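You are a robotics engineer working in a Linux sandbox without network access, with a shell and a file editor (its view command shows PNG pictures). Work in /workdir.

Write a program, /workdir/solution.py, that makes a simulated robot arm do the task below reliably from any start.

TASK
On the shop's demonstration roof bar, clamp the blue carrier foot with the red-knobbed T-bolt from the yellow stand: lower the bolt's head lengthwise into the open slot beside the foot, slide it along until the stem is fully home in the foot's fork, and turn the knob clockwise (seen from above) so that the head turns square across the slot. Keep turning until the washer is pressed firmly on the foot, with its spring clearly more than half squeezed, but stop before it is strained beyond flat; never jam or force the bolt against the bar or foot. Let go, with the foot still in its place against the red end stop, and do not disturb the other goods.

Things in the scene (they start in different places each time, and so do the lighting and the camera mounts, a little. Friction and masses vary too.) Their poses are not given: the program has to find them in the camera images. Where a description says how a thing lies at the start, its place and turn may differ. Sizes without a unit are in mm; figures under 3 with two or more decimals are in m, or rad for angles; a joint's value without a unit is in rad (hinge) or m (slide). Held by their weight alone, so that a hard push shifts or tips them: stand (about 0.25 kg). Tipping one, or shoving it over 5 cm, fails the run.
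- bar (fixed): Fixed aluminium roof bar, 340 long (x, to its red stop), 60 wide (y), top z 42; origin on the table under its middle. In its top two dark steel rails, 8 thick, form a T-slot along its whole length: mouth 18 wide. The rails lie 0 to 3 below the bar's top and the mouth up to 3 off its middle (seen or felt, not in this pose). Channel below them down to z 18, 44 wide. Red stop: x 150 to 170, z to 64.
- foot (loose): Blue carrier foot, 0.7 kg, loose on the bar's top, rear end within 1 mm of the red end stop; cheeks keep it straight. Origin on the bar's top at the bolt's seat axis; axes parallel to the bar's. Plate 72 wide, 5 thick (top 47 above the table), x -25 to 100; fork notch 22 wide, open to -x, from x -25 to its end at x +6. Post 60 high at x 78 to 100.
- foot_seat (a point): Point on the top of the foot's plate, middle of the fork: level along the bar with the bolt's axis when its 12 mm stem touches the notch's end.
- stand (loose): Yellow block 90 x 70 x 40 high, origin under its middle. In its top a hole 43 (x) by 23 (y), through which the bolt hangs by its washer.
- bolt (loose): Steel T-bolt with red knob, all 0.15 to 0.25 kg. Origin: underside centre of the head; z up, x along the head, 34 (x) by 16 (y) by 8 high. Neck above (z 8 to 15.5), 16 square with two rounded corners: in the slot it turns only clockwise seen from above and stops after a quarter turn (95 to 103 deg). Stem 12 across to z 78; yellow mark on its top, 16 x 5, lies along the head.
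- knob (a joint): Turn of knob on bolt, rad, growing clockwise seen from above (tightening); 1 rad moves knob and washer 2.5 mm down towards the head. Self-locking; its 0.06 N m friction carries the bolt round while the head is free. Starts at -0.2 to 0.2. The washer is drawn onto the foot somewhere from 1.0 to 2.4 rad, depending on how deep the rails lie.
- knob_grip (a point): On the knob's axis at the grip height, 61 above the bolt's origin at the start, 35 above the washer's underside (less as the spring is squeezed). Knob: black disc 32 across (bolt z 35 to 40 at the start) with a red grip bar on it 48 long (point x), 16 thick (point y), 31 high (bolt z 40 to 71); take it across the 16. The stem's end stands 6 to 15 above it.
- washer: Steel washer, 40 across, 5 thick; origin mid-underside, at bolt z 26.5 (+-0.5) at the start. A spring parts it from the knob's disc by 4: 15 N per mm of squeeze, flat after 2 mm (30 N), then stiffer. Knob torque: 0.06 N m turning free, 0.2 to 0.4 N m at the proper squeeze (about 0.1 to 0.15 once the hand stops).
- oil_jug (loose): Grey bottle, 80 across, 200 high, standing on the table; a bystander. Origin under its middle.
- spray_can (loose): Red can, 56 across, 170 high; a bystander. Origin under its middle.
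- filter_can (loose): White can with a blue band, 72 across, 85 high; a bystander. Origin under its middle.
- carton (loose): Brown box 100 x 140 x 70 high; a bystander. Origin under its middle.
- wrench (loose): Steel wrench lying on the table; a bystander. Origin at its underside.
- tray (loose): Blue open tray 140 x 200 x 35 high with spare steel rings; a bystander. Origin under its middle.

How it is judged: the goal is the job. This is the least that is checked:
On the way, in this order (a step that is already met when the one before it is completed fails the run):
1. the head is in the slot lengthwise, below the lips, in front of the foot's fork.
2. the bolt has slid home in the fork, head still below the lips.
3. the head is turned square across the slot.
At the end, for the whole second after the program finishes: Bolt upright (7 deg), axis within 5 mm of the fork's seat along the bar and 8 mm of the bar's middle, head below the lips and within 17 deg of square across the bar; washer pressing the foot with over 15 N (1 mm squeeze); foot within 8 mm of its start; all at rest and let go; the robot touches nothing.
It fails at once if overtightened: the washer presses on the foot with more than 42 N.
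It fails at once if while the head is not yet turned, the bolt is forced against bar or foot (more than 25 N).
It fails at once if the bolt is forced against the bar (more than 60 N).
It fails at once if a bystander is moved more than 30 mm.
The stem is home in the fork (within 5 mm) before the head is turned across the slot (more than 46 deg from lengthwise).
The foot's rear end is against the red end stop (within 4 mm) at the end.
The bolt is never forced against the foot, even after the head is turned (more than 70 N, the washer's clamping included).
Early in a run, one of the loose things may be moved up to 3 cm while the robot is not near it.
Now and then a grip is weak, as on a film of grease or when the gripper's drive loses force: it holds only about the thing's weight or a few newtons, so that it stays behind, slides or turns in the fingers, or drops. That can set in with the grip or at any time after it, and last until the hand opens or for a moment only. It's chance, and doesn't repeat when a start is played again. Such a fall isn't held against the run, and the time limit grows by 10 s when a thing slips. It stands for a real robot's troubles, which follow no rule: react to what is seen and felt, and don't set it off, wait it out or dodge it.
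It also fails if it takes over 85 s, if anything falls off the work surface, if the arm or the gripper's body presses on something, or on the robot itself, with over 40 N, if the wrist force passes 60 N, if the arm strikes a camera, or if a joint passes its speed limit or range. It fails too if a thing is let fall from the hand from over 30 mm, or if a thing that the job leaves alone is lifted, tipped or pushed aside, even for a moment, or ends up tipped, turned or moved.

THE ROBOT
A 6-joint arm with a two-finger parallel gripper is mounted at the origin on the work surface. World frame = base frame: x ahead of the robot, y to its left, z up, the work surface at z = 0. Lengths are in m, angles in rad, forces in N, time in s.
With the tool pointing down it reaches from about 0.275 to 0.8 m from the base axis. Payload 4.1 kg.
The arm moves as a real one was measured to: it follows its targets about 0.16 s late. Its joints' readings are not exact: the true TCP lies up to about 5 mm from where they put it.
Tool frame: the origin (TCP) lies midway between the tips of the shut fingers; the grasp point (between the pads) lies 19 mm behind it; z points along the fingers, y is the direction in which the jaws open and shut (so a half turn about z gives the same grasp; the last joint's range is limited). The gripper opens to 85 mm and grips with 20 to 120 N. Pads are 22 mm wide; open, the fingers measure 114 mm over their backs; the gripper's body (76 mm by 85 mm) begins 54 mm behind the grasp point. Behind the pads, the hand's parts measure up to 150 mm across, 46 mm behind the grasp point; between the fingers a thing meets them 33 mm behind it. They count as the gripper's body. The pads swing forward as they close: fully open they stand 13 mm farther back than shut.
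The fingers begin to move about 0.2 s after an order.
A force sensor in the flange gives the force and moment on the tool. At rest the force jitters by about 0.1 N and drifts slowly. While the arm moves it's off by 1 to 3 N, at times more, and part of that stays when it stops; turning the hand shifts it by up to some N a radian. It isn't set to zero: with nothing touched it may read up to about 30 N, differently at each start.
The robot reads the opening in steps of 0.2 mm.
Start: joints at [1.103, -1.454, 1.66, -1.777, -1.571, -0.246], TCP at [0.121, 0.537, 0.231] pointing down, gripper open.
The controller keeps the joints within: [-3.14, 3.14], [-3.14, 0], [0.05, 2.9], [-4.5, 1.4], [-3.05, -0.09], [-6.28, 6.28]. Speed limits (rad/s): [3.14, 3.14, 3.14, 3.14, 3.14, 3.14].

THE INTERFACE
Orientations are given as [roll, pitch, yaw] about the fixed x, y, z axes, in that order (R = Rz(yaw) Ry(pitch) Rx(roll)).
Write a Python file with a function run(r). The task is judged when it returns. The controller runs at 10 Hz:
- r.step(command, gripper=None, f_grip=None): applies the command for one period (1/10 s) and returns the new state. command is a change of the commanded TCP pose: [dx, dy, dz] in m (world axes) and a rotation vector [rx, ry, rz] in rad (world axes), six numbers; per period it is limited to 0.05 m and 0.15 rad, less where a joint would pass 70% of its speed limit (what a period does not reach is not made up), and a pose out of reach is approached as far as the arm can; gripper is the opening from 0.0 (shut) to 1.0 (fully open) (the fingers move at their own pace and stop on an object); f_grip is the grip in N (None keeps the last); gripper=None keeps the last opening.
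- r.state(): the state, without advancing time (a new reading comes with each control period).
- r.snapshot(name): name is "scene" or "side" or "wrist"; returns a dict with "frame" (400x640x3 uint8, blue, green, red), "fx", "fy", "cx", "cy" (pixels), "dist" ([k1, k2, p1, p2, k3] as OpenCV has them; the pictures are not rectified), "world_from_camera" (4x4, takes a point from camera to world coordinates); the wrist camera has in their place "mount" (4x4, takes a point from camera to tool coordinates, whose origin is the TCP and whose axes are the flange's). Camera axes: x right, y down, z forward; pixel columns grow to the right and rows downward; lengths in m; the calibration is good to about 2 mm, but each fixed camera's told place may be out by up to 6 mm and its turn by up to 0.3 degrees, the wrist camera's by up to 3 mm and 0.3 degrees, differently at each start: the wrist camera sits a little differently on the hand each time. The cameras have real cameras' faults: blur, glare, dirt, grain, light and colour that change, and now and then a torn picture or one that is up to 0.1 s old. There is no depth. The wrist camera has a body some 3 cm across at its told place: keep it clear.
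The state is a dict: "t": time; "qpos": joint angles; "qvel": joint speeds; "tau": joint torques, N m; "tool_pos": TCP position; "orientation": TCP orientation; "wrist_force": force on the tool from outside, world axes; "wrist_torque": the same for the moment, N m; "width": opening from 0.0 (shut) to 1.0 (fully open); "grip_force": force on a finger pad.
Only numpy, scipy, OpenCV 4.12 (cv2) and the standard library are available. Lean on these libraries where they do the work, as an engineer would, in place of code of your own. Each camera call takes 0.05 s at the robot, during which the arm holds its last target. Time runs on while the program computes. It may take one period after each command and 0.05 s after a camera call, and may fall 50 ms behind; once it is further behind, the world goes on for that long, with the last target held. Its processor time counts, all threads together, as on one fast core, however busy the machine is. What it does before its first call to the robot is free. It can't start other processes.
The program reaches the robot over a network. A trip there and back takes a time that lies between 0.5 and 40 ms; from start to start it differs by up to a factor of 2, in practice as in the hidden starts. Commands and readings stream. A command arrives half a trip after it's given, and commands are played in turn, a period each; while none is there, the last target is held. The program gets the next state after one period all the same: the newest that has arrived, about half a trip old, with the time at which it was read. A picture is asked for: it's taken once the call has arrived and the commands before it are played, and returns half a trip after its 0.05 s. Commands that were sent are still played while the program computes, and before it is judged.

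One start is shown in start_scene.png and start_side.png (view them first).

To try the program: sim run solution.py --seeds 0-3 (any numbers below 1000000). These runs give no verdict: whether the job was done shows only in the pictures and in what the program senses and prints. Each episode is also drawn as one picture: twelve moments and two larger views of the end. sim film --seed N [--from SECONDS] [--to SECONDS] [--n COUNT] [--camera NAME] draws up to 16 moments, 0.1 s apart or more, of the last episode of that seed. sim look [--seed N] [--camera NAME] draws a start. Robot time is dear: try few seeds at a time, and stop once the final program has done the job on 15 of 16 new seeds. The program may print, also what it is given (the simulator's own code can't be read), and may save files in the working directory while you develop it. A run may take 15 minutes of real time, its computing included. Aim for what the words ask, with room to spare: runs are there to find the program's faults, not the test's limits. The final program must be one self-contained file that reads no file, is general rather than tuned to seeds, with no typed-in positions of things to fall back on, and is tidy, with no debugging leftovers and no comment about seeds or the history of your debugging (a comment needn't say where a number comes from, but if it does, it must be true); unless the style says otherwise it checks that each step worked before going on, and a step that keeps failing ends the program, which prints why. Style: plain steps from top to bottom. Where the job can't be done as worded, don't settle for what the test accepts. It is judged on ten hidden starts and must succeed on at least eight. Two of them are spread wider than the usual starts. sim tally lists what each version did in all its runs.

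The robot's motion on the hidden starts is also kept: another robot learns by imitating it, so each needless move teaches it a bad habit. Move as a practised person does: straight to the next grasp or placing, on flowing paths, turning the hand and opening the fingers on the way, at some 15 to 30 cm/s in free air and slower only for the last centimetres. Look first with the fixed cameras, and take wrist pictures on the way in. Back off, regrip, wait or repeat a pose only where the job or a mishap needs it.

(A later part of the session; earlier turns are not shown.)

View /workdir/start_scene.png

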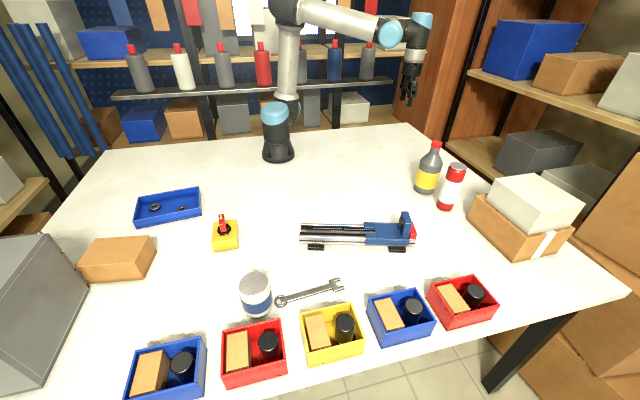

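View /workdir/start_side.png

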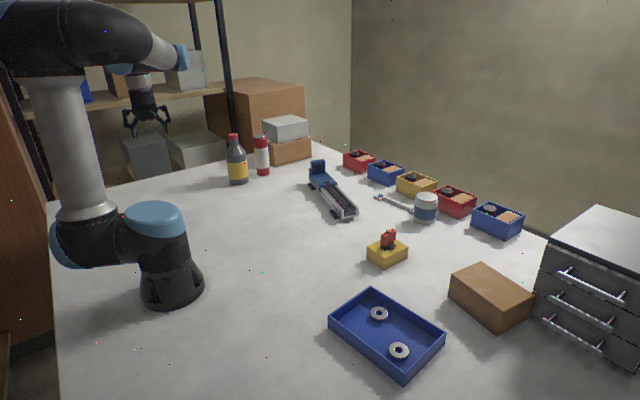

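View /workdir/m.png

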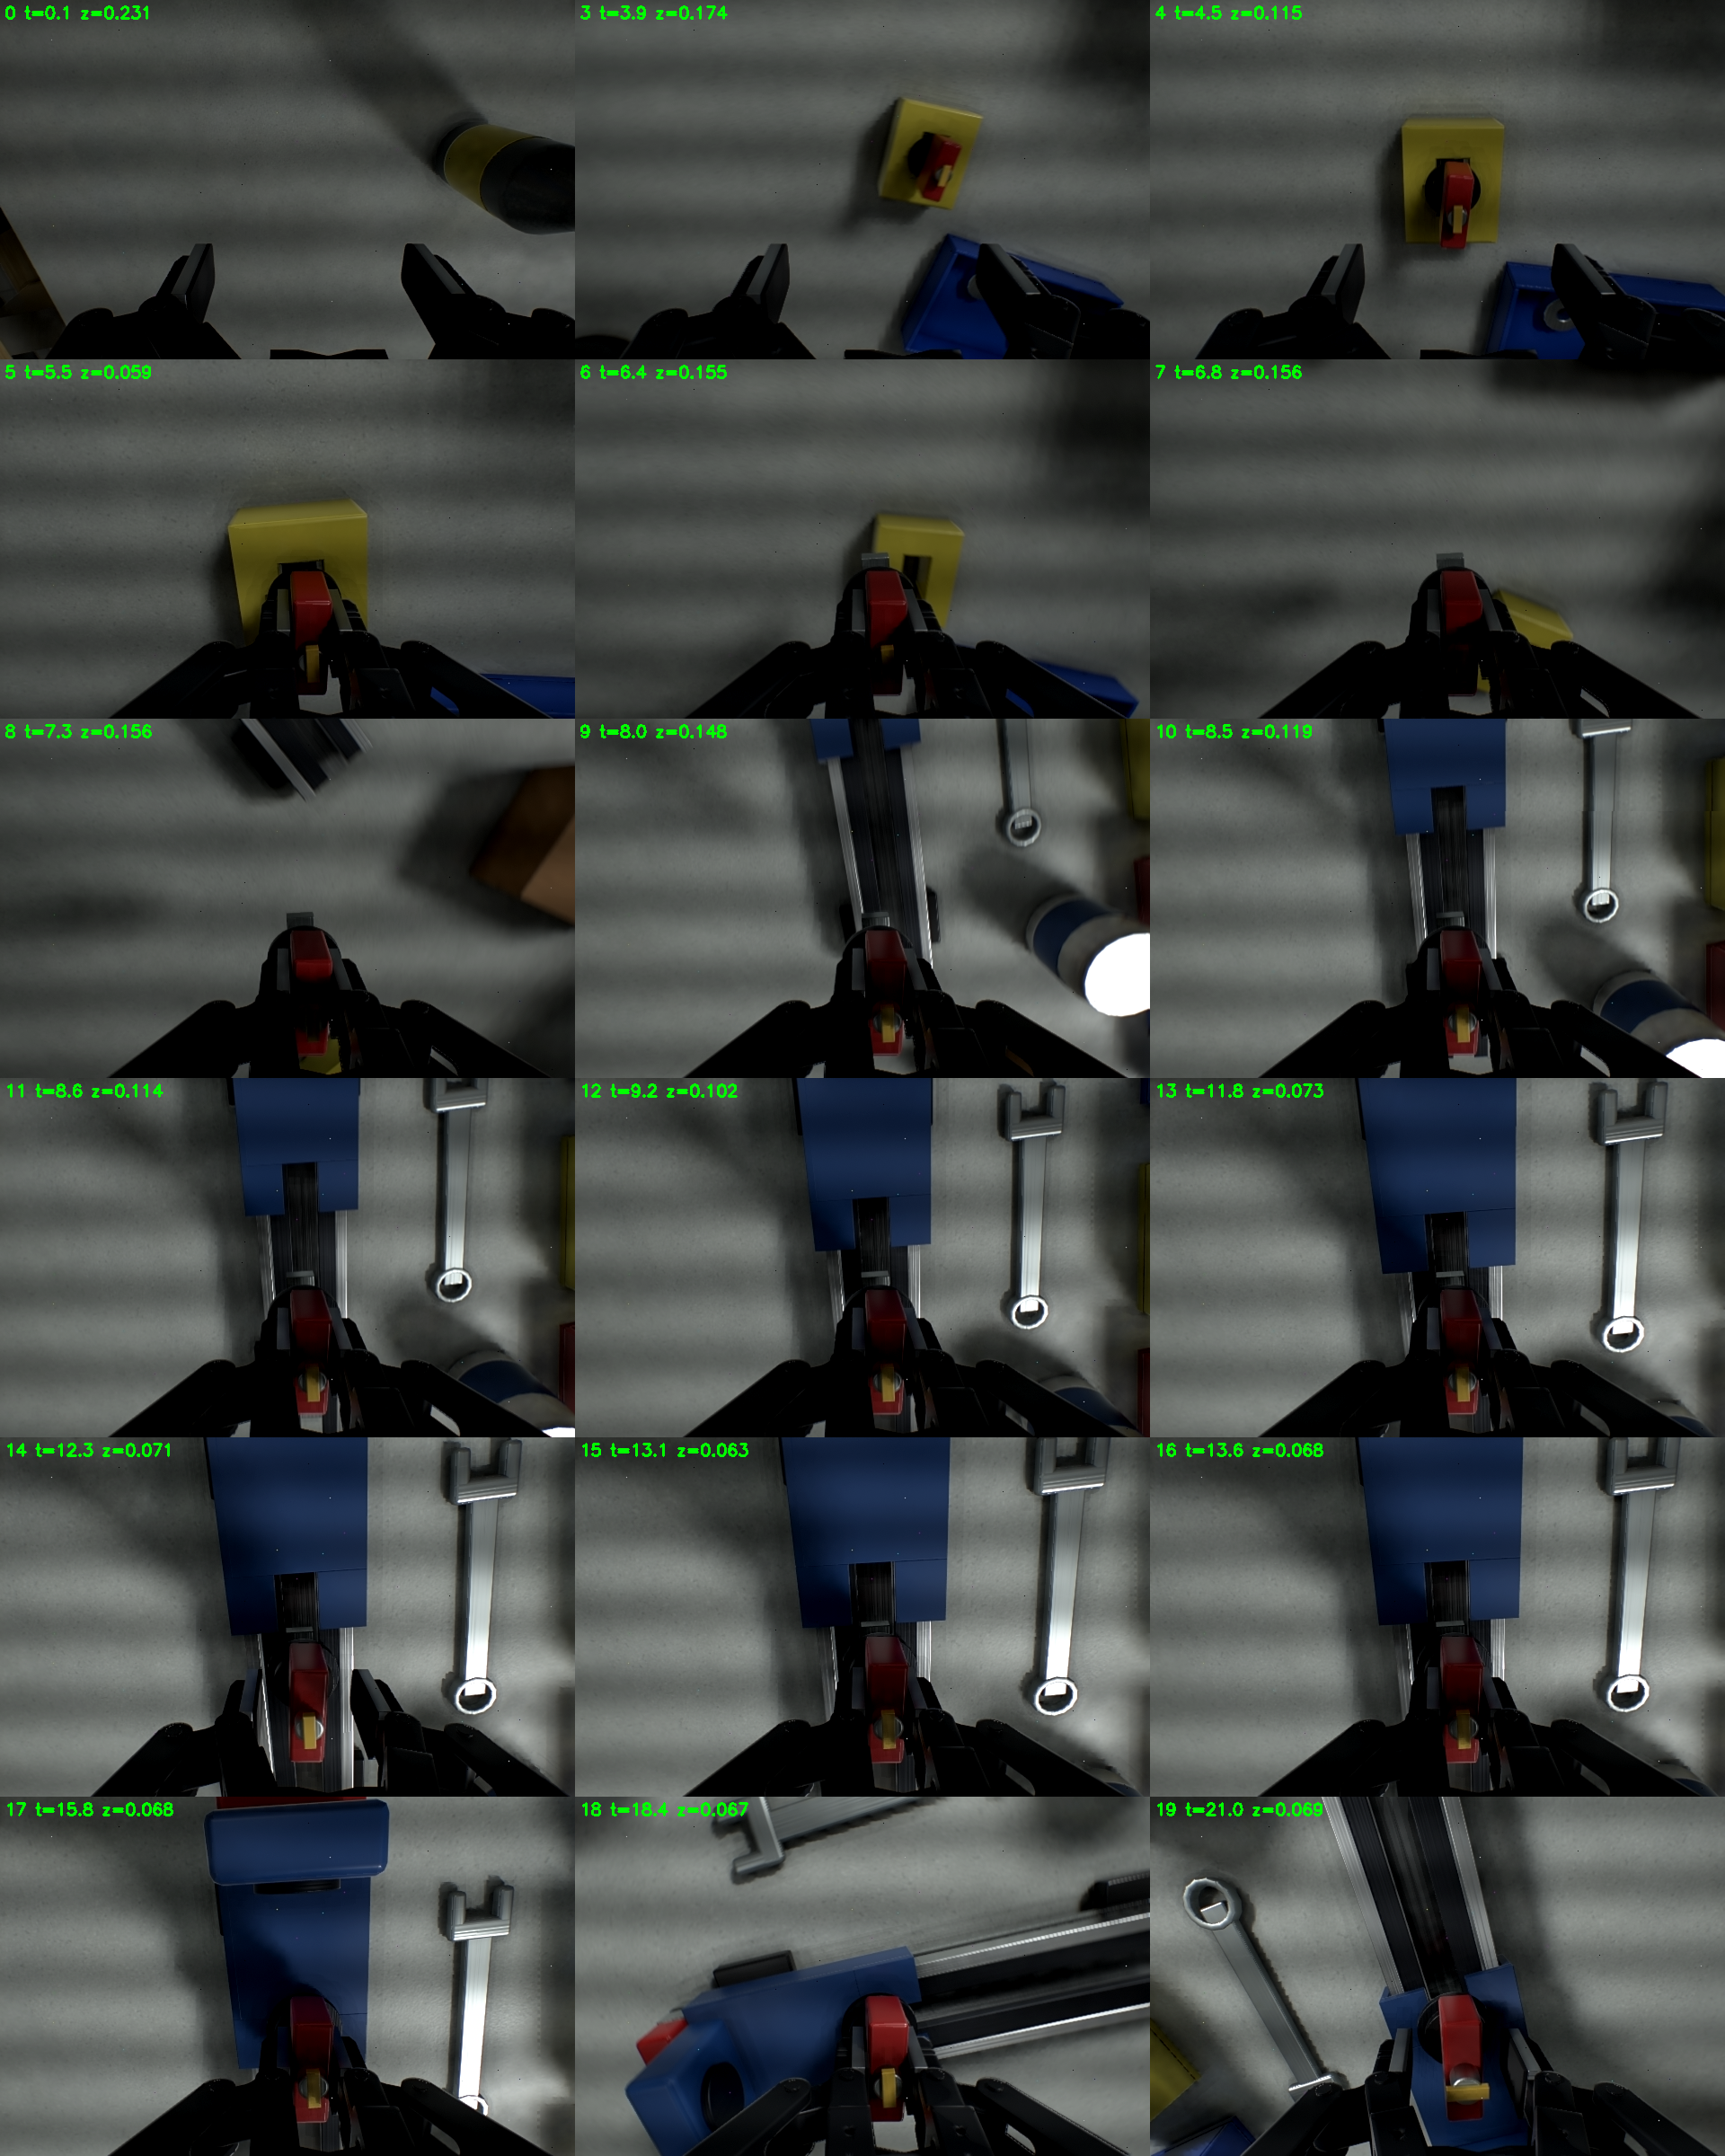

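```bash
cd /workdir; cat > dbg2.py <<'E'
exec(open('solution.py').read()); exec(open('dbg.py').read())
_fe=fit_edges; LAST={}
def fit_edges(view,model,*a):
    p,q=_fe(view,model,*a); LAST.update(view=view,edges=model(p)); return p,q
class FakeR:
    def __init__(s,P): s.P=P
    def state(s): return s.P['before']
    def snapshot(s,n): return s.P
def robot_at(pics,k):
    rb=Robot(FakeR(pics[0])); calibrate_wrist_camera(rb); r2=Robot(FakeR(pics[k])); r2.mount=rb.mount; return r2
def load(f): return pickle.load(open(f,'rb'))
E
cat > t7.py <<'E'
exec(open('dbg2.py').read())
log,pics=load('data/run_11697061_199.pkl');o=[]
g=np.array([-.006,0,-.045,0,0,0,.06])
for ks in([5],[6,7,8],[9],[10],[11],[12],[13]):
    rb=robot_at(pics,ks[0]);p,q=fit_bolt(rb.in_hand([pics[k] for k in ks]),g,True,ks[0]>5);print(p[:3]*1e3,np.degrees(p[3:]),q)
    o.append(draw(LAST['view'],LAST['edges'],290,200,100,190,4,.5))
for f,k in(('data/run_11697061_199.pkl',19),('data/run_11579364_162.pkl',15),('data/run_11697061_199.pkl',4)):
    log,pics=load(f);rb=robot_at(pics,k);h=rb.pose();print(h,pics[k]['before']['t'],pics[k]['after']['tool_pos'],sight_bolt(rb,Bolt(h[0],h[1],ON_FOOT if k>5 else IN_STAND,h[3])))
    o.append(draw(LAST['view'],LAST['edges'],290,200 if k>5 else 150,100,190,4,.5))
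mosaic(o,5)
E
python3 t7.py
```

View /workdir/m.png

```text
[ -6.20   0.07 -44.88] [ 0.18  0.23 -0.09  2.90] 0.9047619047619048
[ -6.26   0.14 -45.57] [ 0.38 -0.01 -0.10  4.05] 1.0
[ -4.97   0.12 -44.29] [ 0.21 -0.49  0.05  4.10] 0.9310344827586207
[ -5.16  -0.05 -45.45] [ 0.26 -1.70  0.63  3.54] 0.9310344827586207
[ -5.24  -0.32 -45.78] [ 0.06 -1.92  1.00  3.91] 0.8620689655172413
[ -4.89   0.04 -44.13] [ 0.15 -0.40  0.38  3.93] 0.8620689655172413
[ -4.44   0.17 -43.33] [ 0.25 -1.32  0.02  4.27] 0.896551724137931
[ 0.65  0.09  0.07 -2.05] 20.9583 [0.65 0.09 0.07] Bolt(x=np.float64(0.6445403477519631), y=np.float64(0.0772036978980588), z=np.float64(0.024037429521595113), knob_yaw=np.float64(-1.9777507662761111), turn=np.float64(1.6300440599518407), sure=True)
[ 0.69  0.07  0.07 -1.86] 16.8333 [0.69 0.07 0.07] Bolt(x=np.float64(0.6819548108563889), y=np.float64(0.061544788941185376), z=np.float64(0.021425888303069573), knob_yaw=np.float64(-1.7769043397360638), turn=np.float64(1.1396197129846737), sure=True)
[ 0.37 -0.34  0.12 -0.06] 4.4667 [ 0.37 -0.34  0.12] Bolt(x=np.float64(0.37413323267337933), y=np.float64(-0.3430649297678414), z=np.float64(0.008855761684511129), knob_yaw=np.float64(-0.12545141553061465), turn=np.float64(0.05303666456983488), sure=True)
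```

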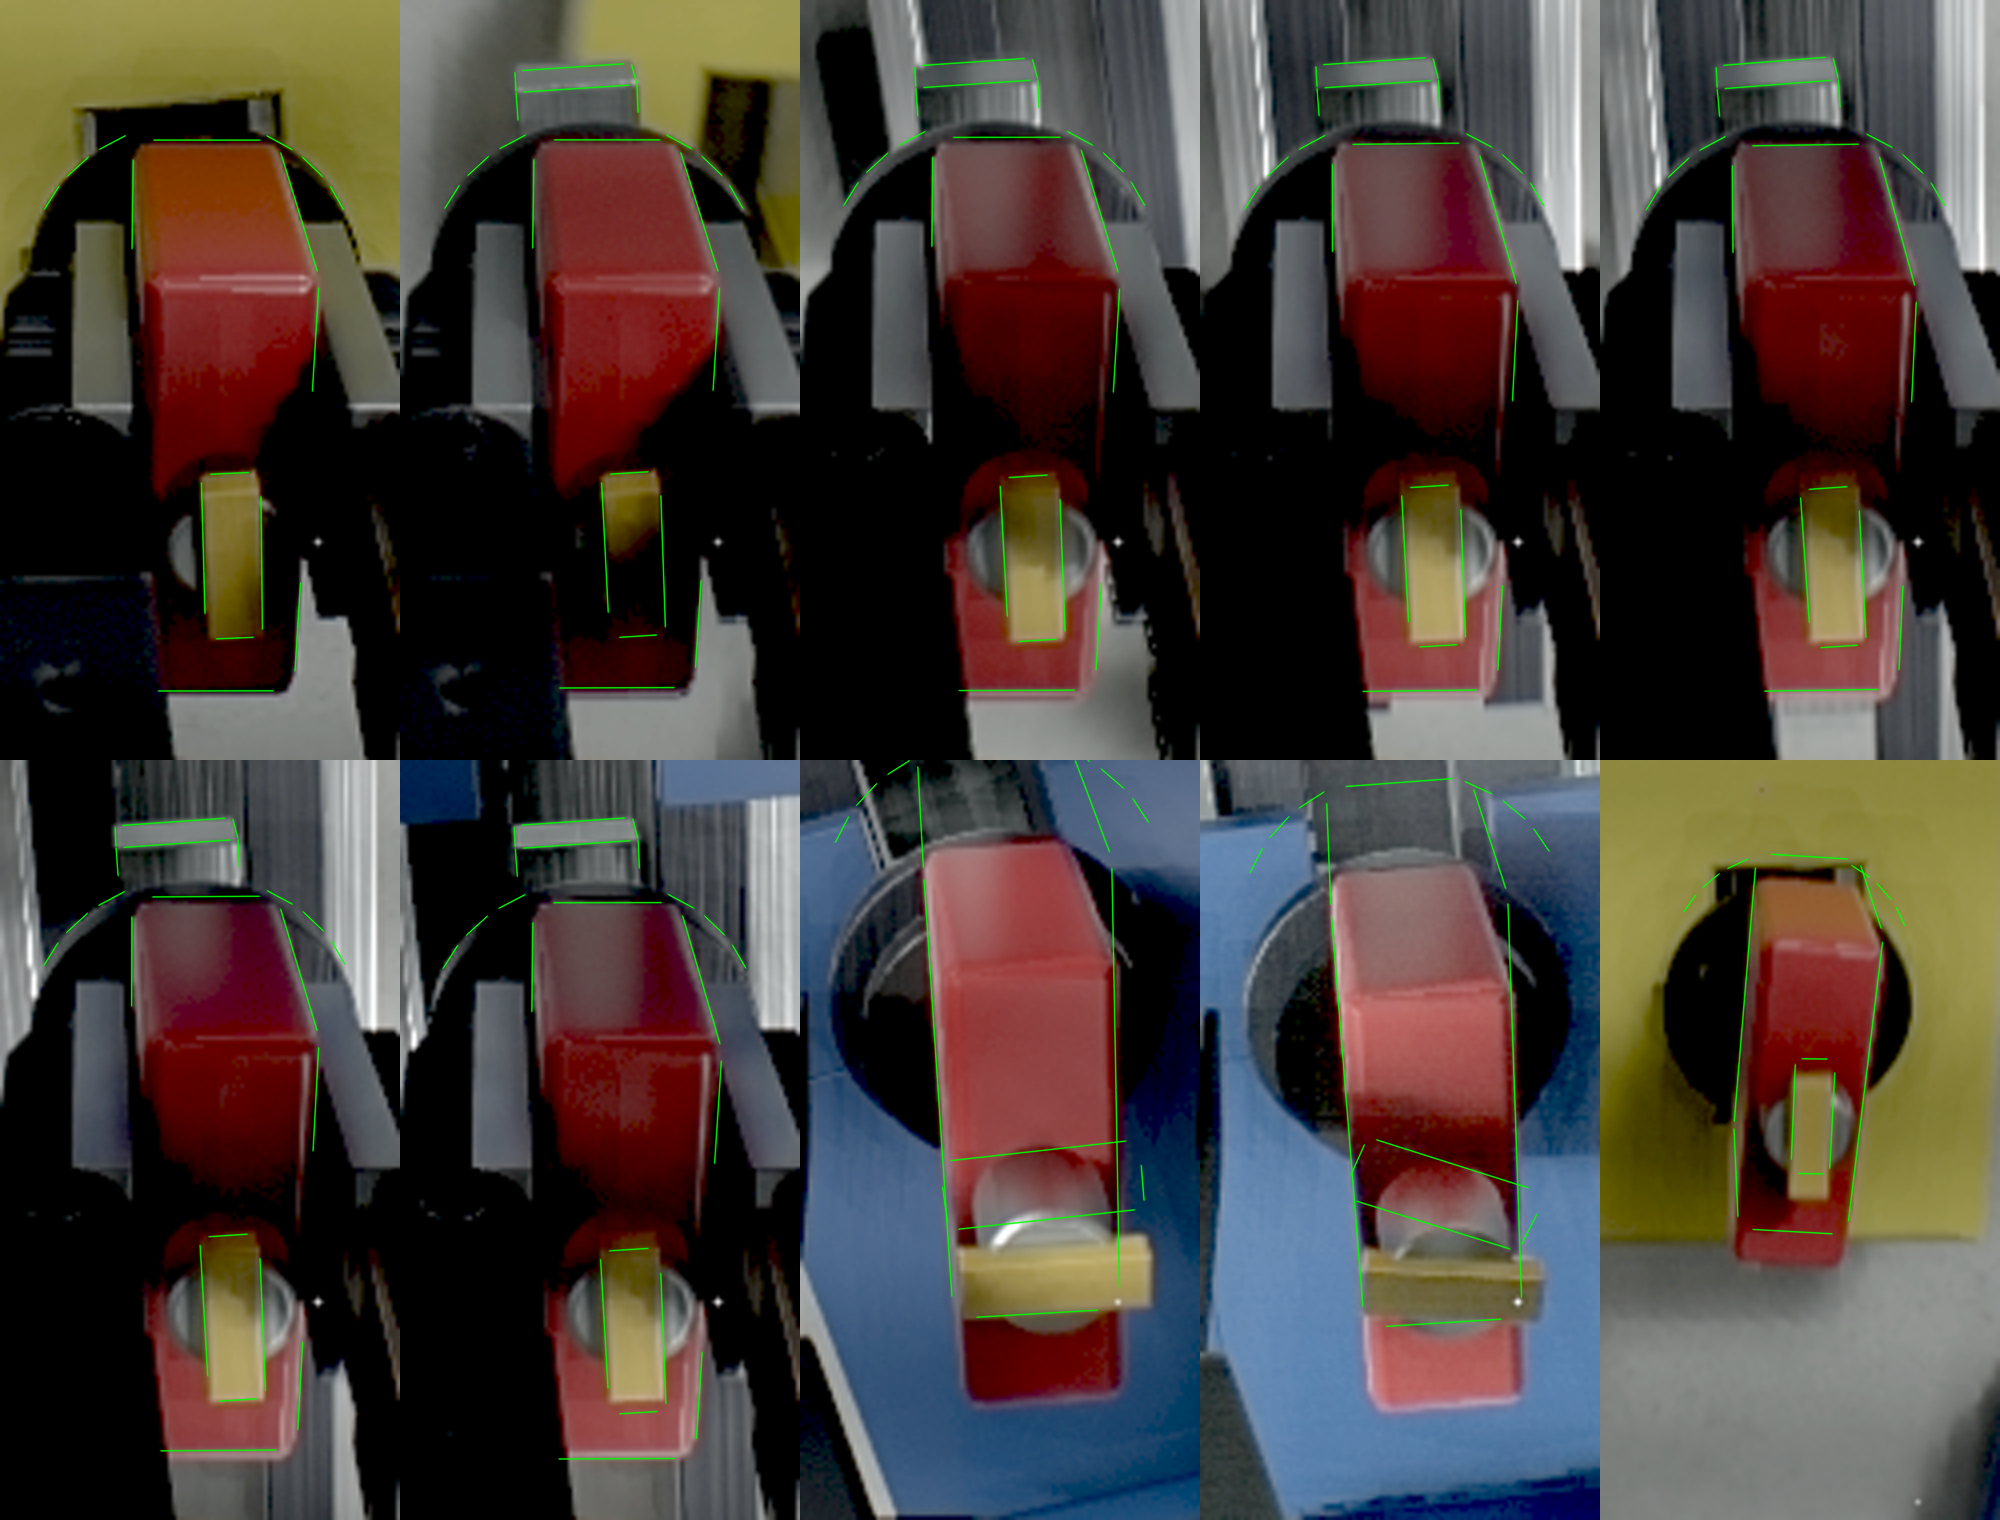

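```bash
cd /workdir; cat > t8.py <<'E'
exec(open('dbg2.py').read())
import sys
runs=[]
for f in sorted(glob.glob('old/run_*')+glob.glob('data/run_*')):
    log,pics=load(f)
    if pics[0]['name']!='wrist': continue
    ks=[]
    for k,P in enumerate(pics):
        s=P['before']
        if P['name']=='wrist' and s['width']<.2:
            if ks and s['tool_pos'][2]<.08: break
            ks.append(k)
    runs.append((f,pics,ks))
res={};dev=[];TT=[]
for f,pics,ks in runs:
    rb=robot_at(pics,ks[0]);x0=-.006 if '11697061' in f else 0
    v=rb.in_hand([pics[k] for k in ks[1:4]]);t=knob_turn(rb.in_hand([pics[ks[0]]]),x0,0,-.0455,0)
    p,q=fit_bolt(v,np.array([x0,0,-.0455,0,0,0,t]),True,True);p,q=fit_bolt(v,p,True,True)
    E=LAST['edges'];loc=(E[:,:2].mean(1)-p[:3])@rot_z(p[5])*1e3
    for bc in(True,False):
        mid,n,off,st=edge_strengths(v,E,3,bc)
        for l,c,nn,s in zip(loc,E[:,3],n,st):
            res.setdefault((tuple(c),int(round(l[0]/4)*4),int(np.sign(round(nn[0]))),int(round(l[2]/8)*8),bc),[]).append(off[s.argmax()])
    marks=np.array([[24,0,40],[0,0,80]])*MM
    px=lambda p:v.project(Rotation.from_rotvec((p[3],p[4],0)).apply(marks)+p[:3])[:,1]
    ps=np.array([fit_bolt(rb.in_hand([pics[k]]),p,True,k>ks[0])[0] for k in ks])
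    d=np.array([px(a)-px(p) for a in ps]);dev.append(d)
    print(f[-16:],'turn0 %.1f'%np.degrees(t),p[:3]*1e3,np.degrees(p[3:]),round(q,2),'sd turn %.2f y %.2f'%(np.degrees(ps[:,6].std()),ps[:,1].std()*1e3),'maxdev',np.abs(d).max(0))
print(np.vstack(dev).std(0))
if len(sys.argv)>1:
  for k in sorted(res):
    if k[-1] and len(res[k])>4: print(k[:-1],len(res[k]),'col %.2f +- %.2f'%(np.median(res[k]),np.std(res[k])),'lum %.2f +- %.2f'%(np.median(res[k[:-1]+(False,)]),np.std(res[k[:-1]+(False,)])))
E
python3 t8.py 1 | sed 's/np.float64//g'
```

```text
11579364_162.pkl turn0 -3.6 [ -0.57  -0.15 -45.34] [ 0.01  0.20  0.06 -4.65] 0.86 sd turn 0.42 y 0.08 maxdev [1.06 0.50]
11663568_175.pkl turn0 -6.2 [  0.13   0.22 -43.82] [ 0.30  0.36  0.10 -6.29] 0.86 sd turn 0.67 y 0.06 maxdev [0.59 0.82]
11697061_199.pkl turn0 0.2 [ -6.32   0.18 -45.76] [ 0.45 -0.05 -0.15  3.96] 0.97 sd turn 0.53 y 0.19 maxdev [1.63 4.74]
11574489_235.pkl turn0 -5.9 [  1.27   0.03 -45.13] [ 0.13  0.38  0.02 -5.70] 0.83 sd turn 0.79 y 0.15 maxdev [0.56 1.89]
_11648624_88.pkl turn0 9.2 [  0.47  -0.15 -44.34] [-0.02  0.12 -0.04  7.77] 0.93 sd turn 0.32 y 0.17 maxdev [0.44 0.51]
11663568_267.pkl turn0 -6.0 [  0.82  -0.06 -43.79] [ 0.07  0.40  0.01 -6.30] 0.86 sd turn 0.63 y 0.08 maxdev [0.96 0.83]
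11707454_260.pkl turn0 5.1 [  1.19  -0.27 -45.92] [ 0.09 -1.42 -0.11  5.52] 0.9 sd turn 0.50 y 0.09 maxdev [1.54 1.36]
_11707454_87.pkl turn0 5.5 [  0.62  -0.06 -45.96] [ 0.26 -1.40 -0.05  5.51] 0.9 sd turn 0.54 y 0.07 maxdev [1.40 1.29]
11965065_250.pkl turn0 11.5 [  0.45  -0.13 -44.08] [-0.09  0.44  0.15  8.98] 0.93 sd turn 0.87 y 0.24 maxdev [0.61 1.19]
[0.51 0.93]
(((-1.0), (1.0), (0.0)), -8, 0, 80) 9 col 0.50 +- 0.46 lum 0.00 +- 0.16
(((-1.0), (1.0), (0.0)), -4, -1, 80) 9 col 0.00 +- 0.60 lum -0.50 +- 0.44
(((-1.0), (1.0), (0.0)), -4, 1, 80) 7 col 0.00 +- 1.04 lum 0.00 +- 0.23
(((-1.0), (1.0), (0.0)), 0, -1, 80) 7 col -0.50 +- 0.42 lum -1.00 +- 0.59
(((-1.0), (1.0), (0.0)), 0, 1, 80) 9 col 0.00 +- 0.47 lum 0.00 +- 0.16
(((-1.0), (1.0), (0.0)), 4, -1, 80) 9 col 0.00 +- 0.41 lum 0.00 +- 0.58
(((-1.0), (1.0), (0.0)), 4, 1, 80) 9 col 0.00 +- 0.16 lum 0.00 +- 0.16
(((-1.0), (1.0), (0.0)), 8, 0, 80) 9 col 0.50 +- 0.71 lum 0.50 +- 0.70
(((0.0), (-1.0), (1.0)), -24, 0, 72) 9 col 0.50 +- 0.75 lum 1.00 +- 0.91
(((0.0), (-1.0), (1.0)), -16, 1, 72) 7 col 0.00 +- 0.27 lum -0.50 +- 0.23
(((0.0), (-1.0), (1.0)), 16, -1, 40) 9 col -1.00 +- 0.60 lum 0.00 +- 0.24
(((0.0), (-1.0), (1.0)), 16, 1, 72) 9 col 0.00 +- 0.25 lum -1.00 +- 0.62
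(((0.0), (-1.0), (1.0)), 24, 0, 40) 9 col -0.50 +- 0.21 lum 3.00 +- 1.56
(((0.0), (-1.0), (1.0)), 24, 1, 48) 7 col -0.50 +- 0.27 lum 0.00 +- 0.00
(((0.0), (-1.0), (1.0)), 24, 1, 64) 7 col -0.50 +- 0.17 lum 0.00 +- 0.00
(((0.0), (0.0), (0.0)), 12, -1, 24) 8 col -0.50 +- 0.24 lum -0.50 +- 0.24
(((0.0), (0.0), (0.0)), 12, 1, 24) 8 col 0.00 +- 0.17 lum 0.00 +- 0.17
(((0.0), (0.0), (0.0)), 16, -1, 8) 10 col 0.50 +- 0.42 lum 0.50 +- 0.42
(((0.0), (0.0), (0.0)), 16, -1, 24) 7 col 0.00 +- 0.00 lum 0.00 +- 0.00
(((0.0), (0.0), (0.0)), 16, 0, 0) 18 col -2.50 +- 1.77 lum -2.50 +- 1.77
(((0.0), (0.0), (0.0)), 16, 0, 8) 18 col 0.00 +- 0.81 lum 0.00 +- 0.81
(((0.0), (0.0), (0.0)), 16, 0, 24) 18 col 0.00 +- 0.24 lum 0.00 +- 0.24
(((0.0), (0.0), (0.0)), 16, 1, 8) 13 col 0.50 +- 0.31 lum 0.50 +- 0.31
(((0.0), (0.0), (0.0)), 16, 1, 24) 7 col 0.00 +- 0.00 lum 0.00 +- 0.00
```

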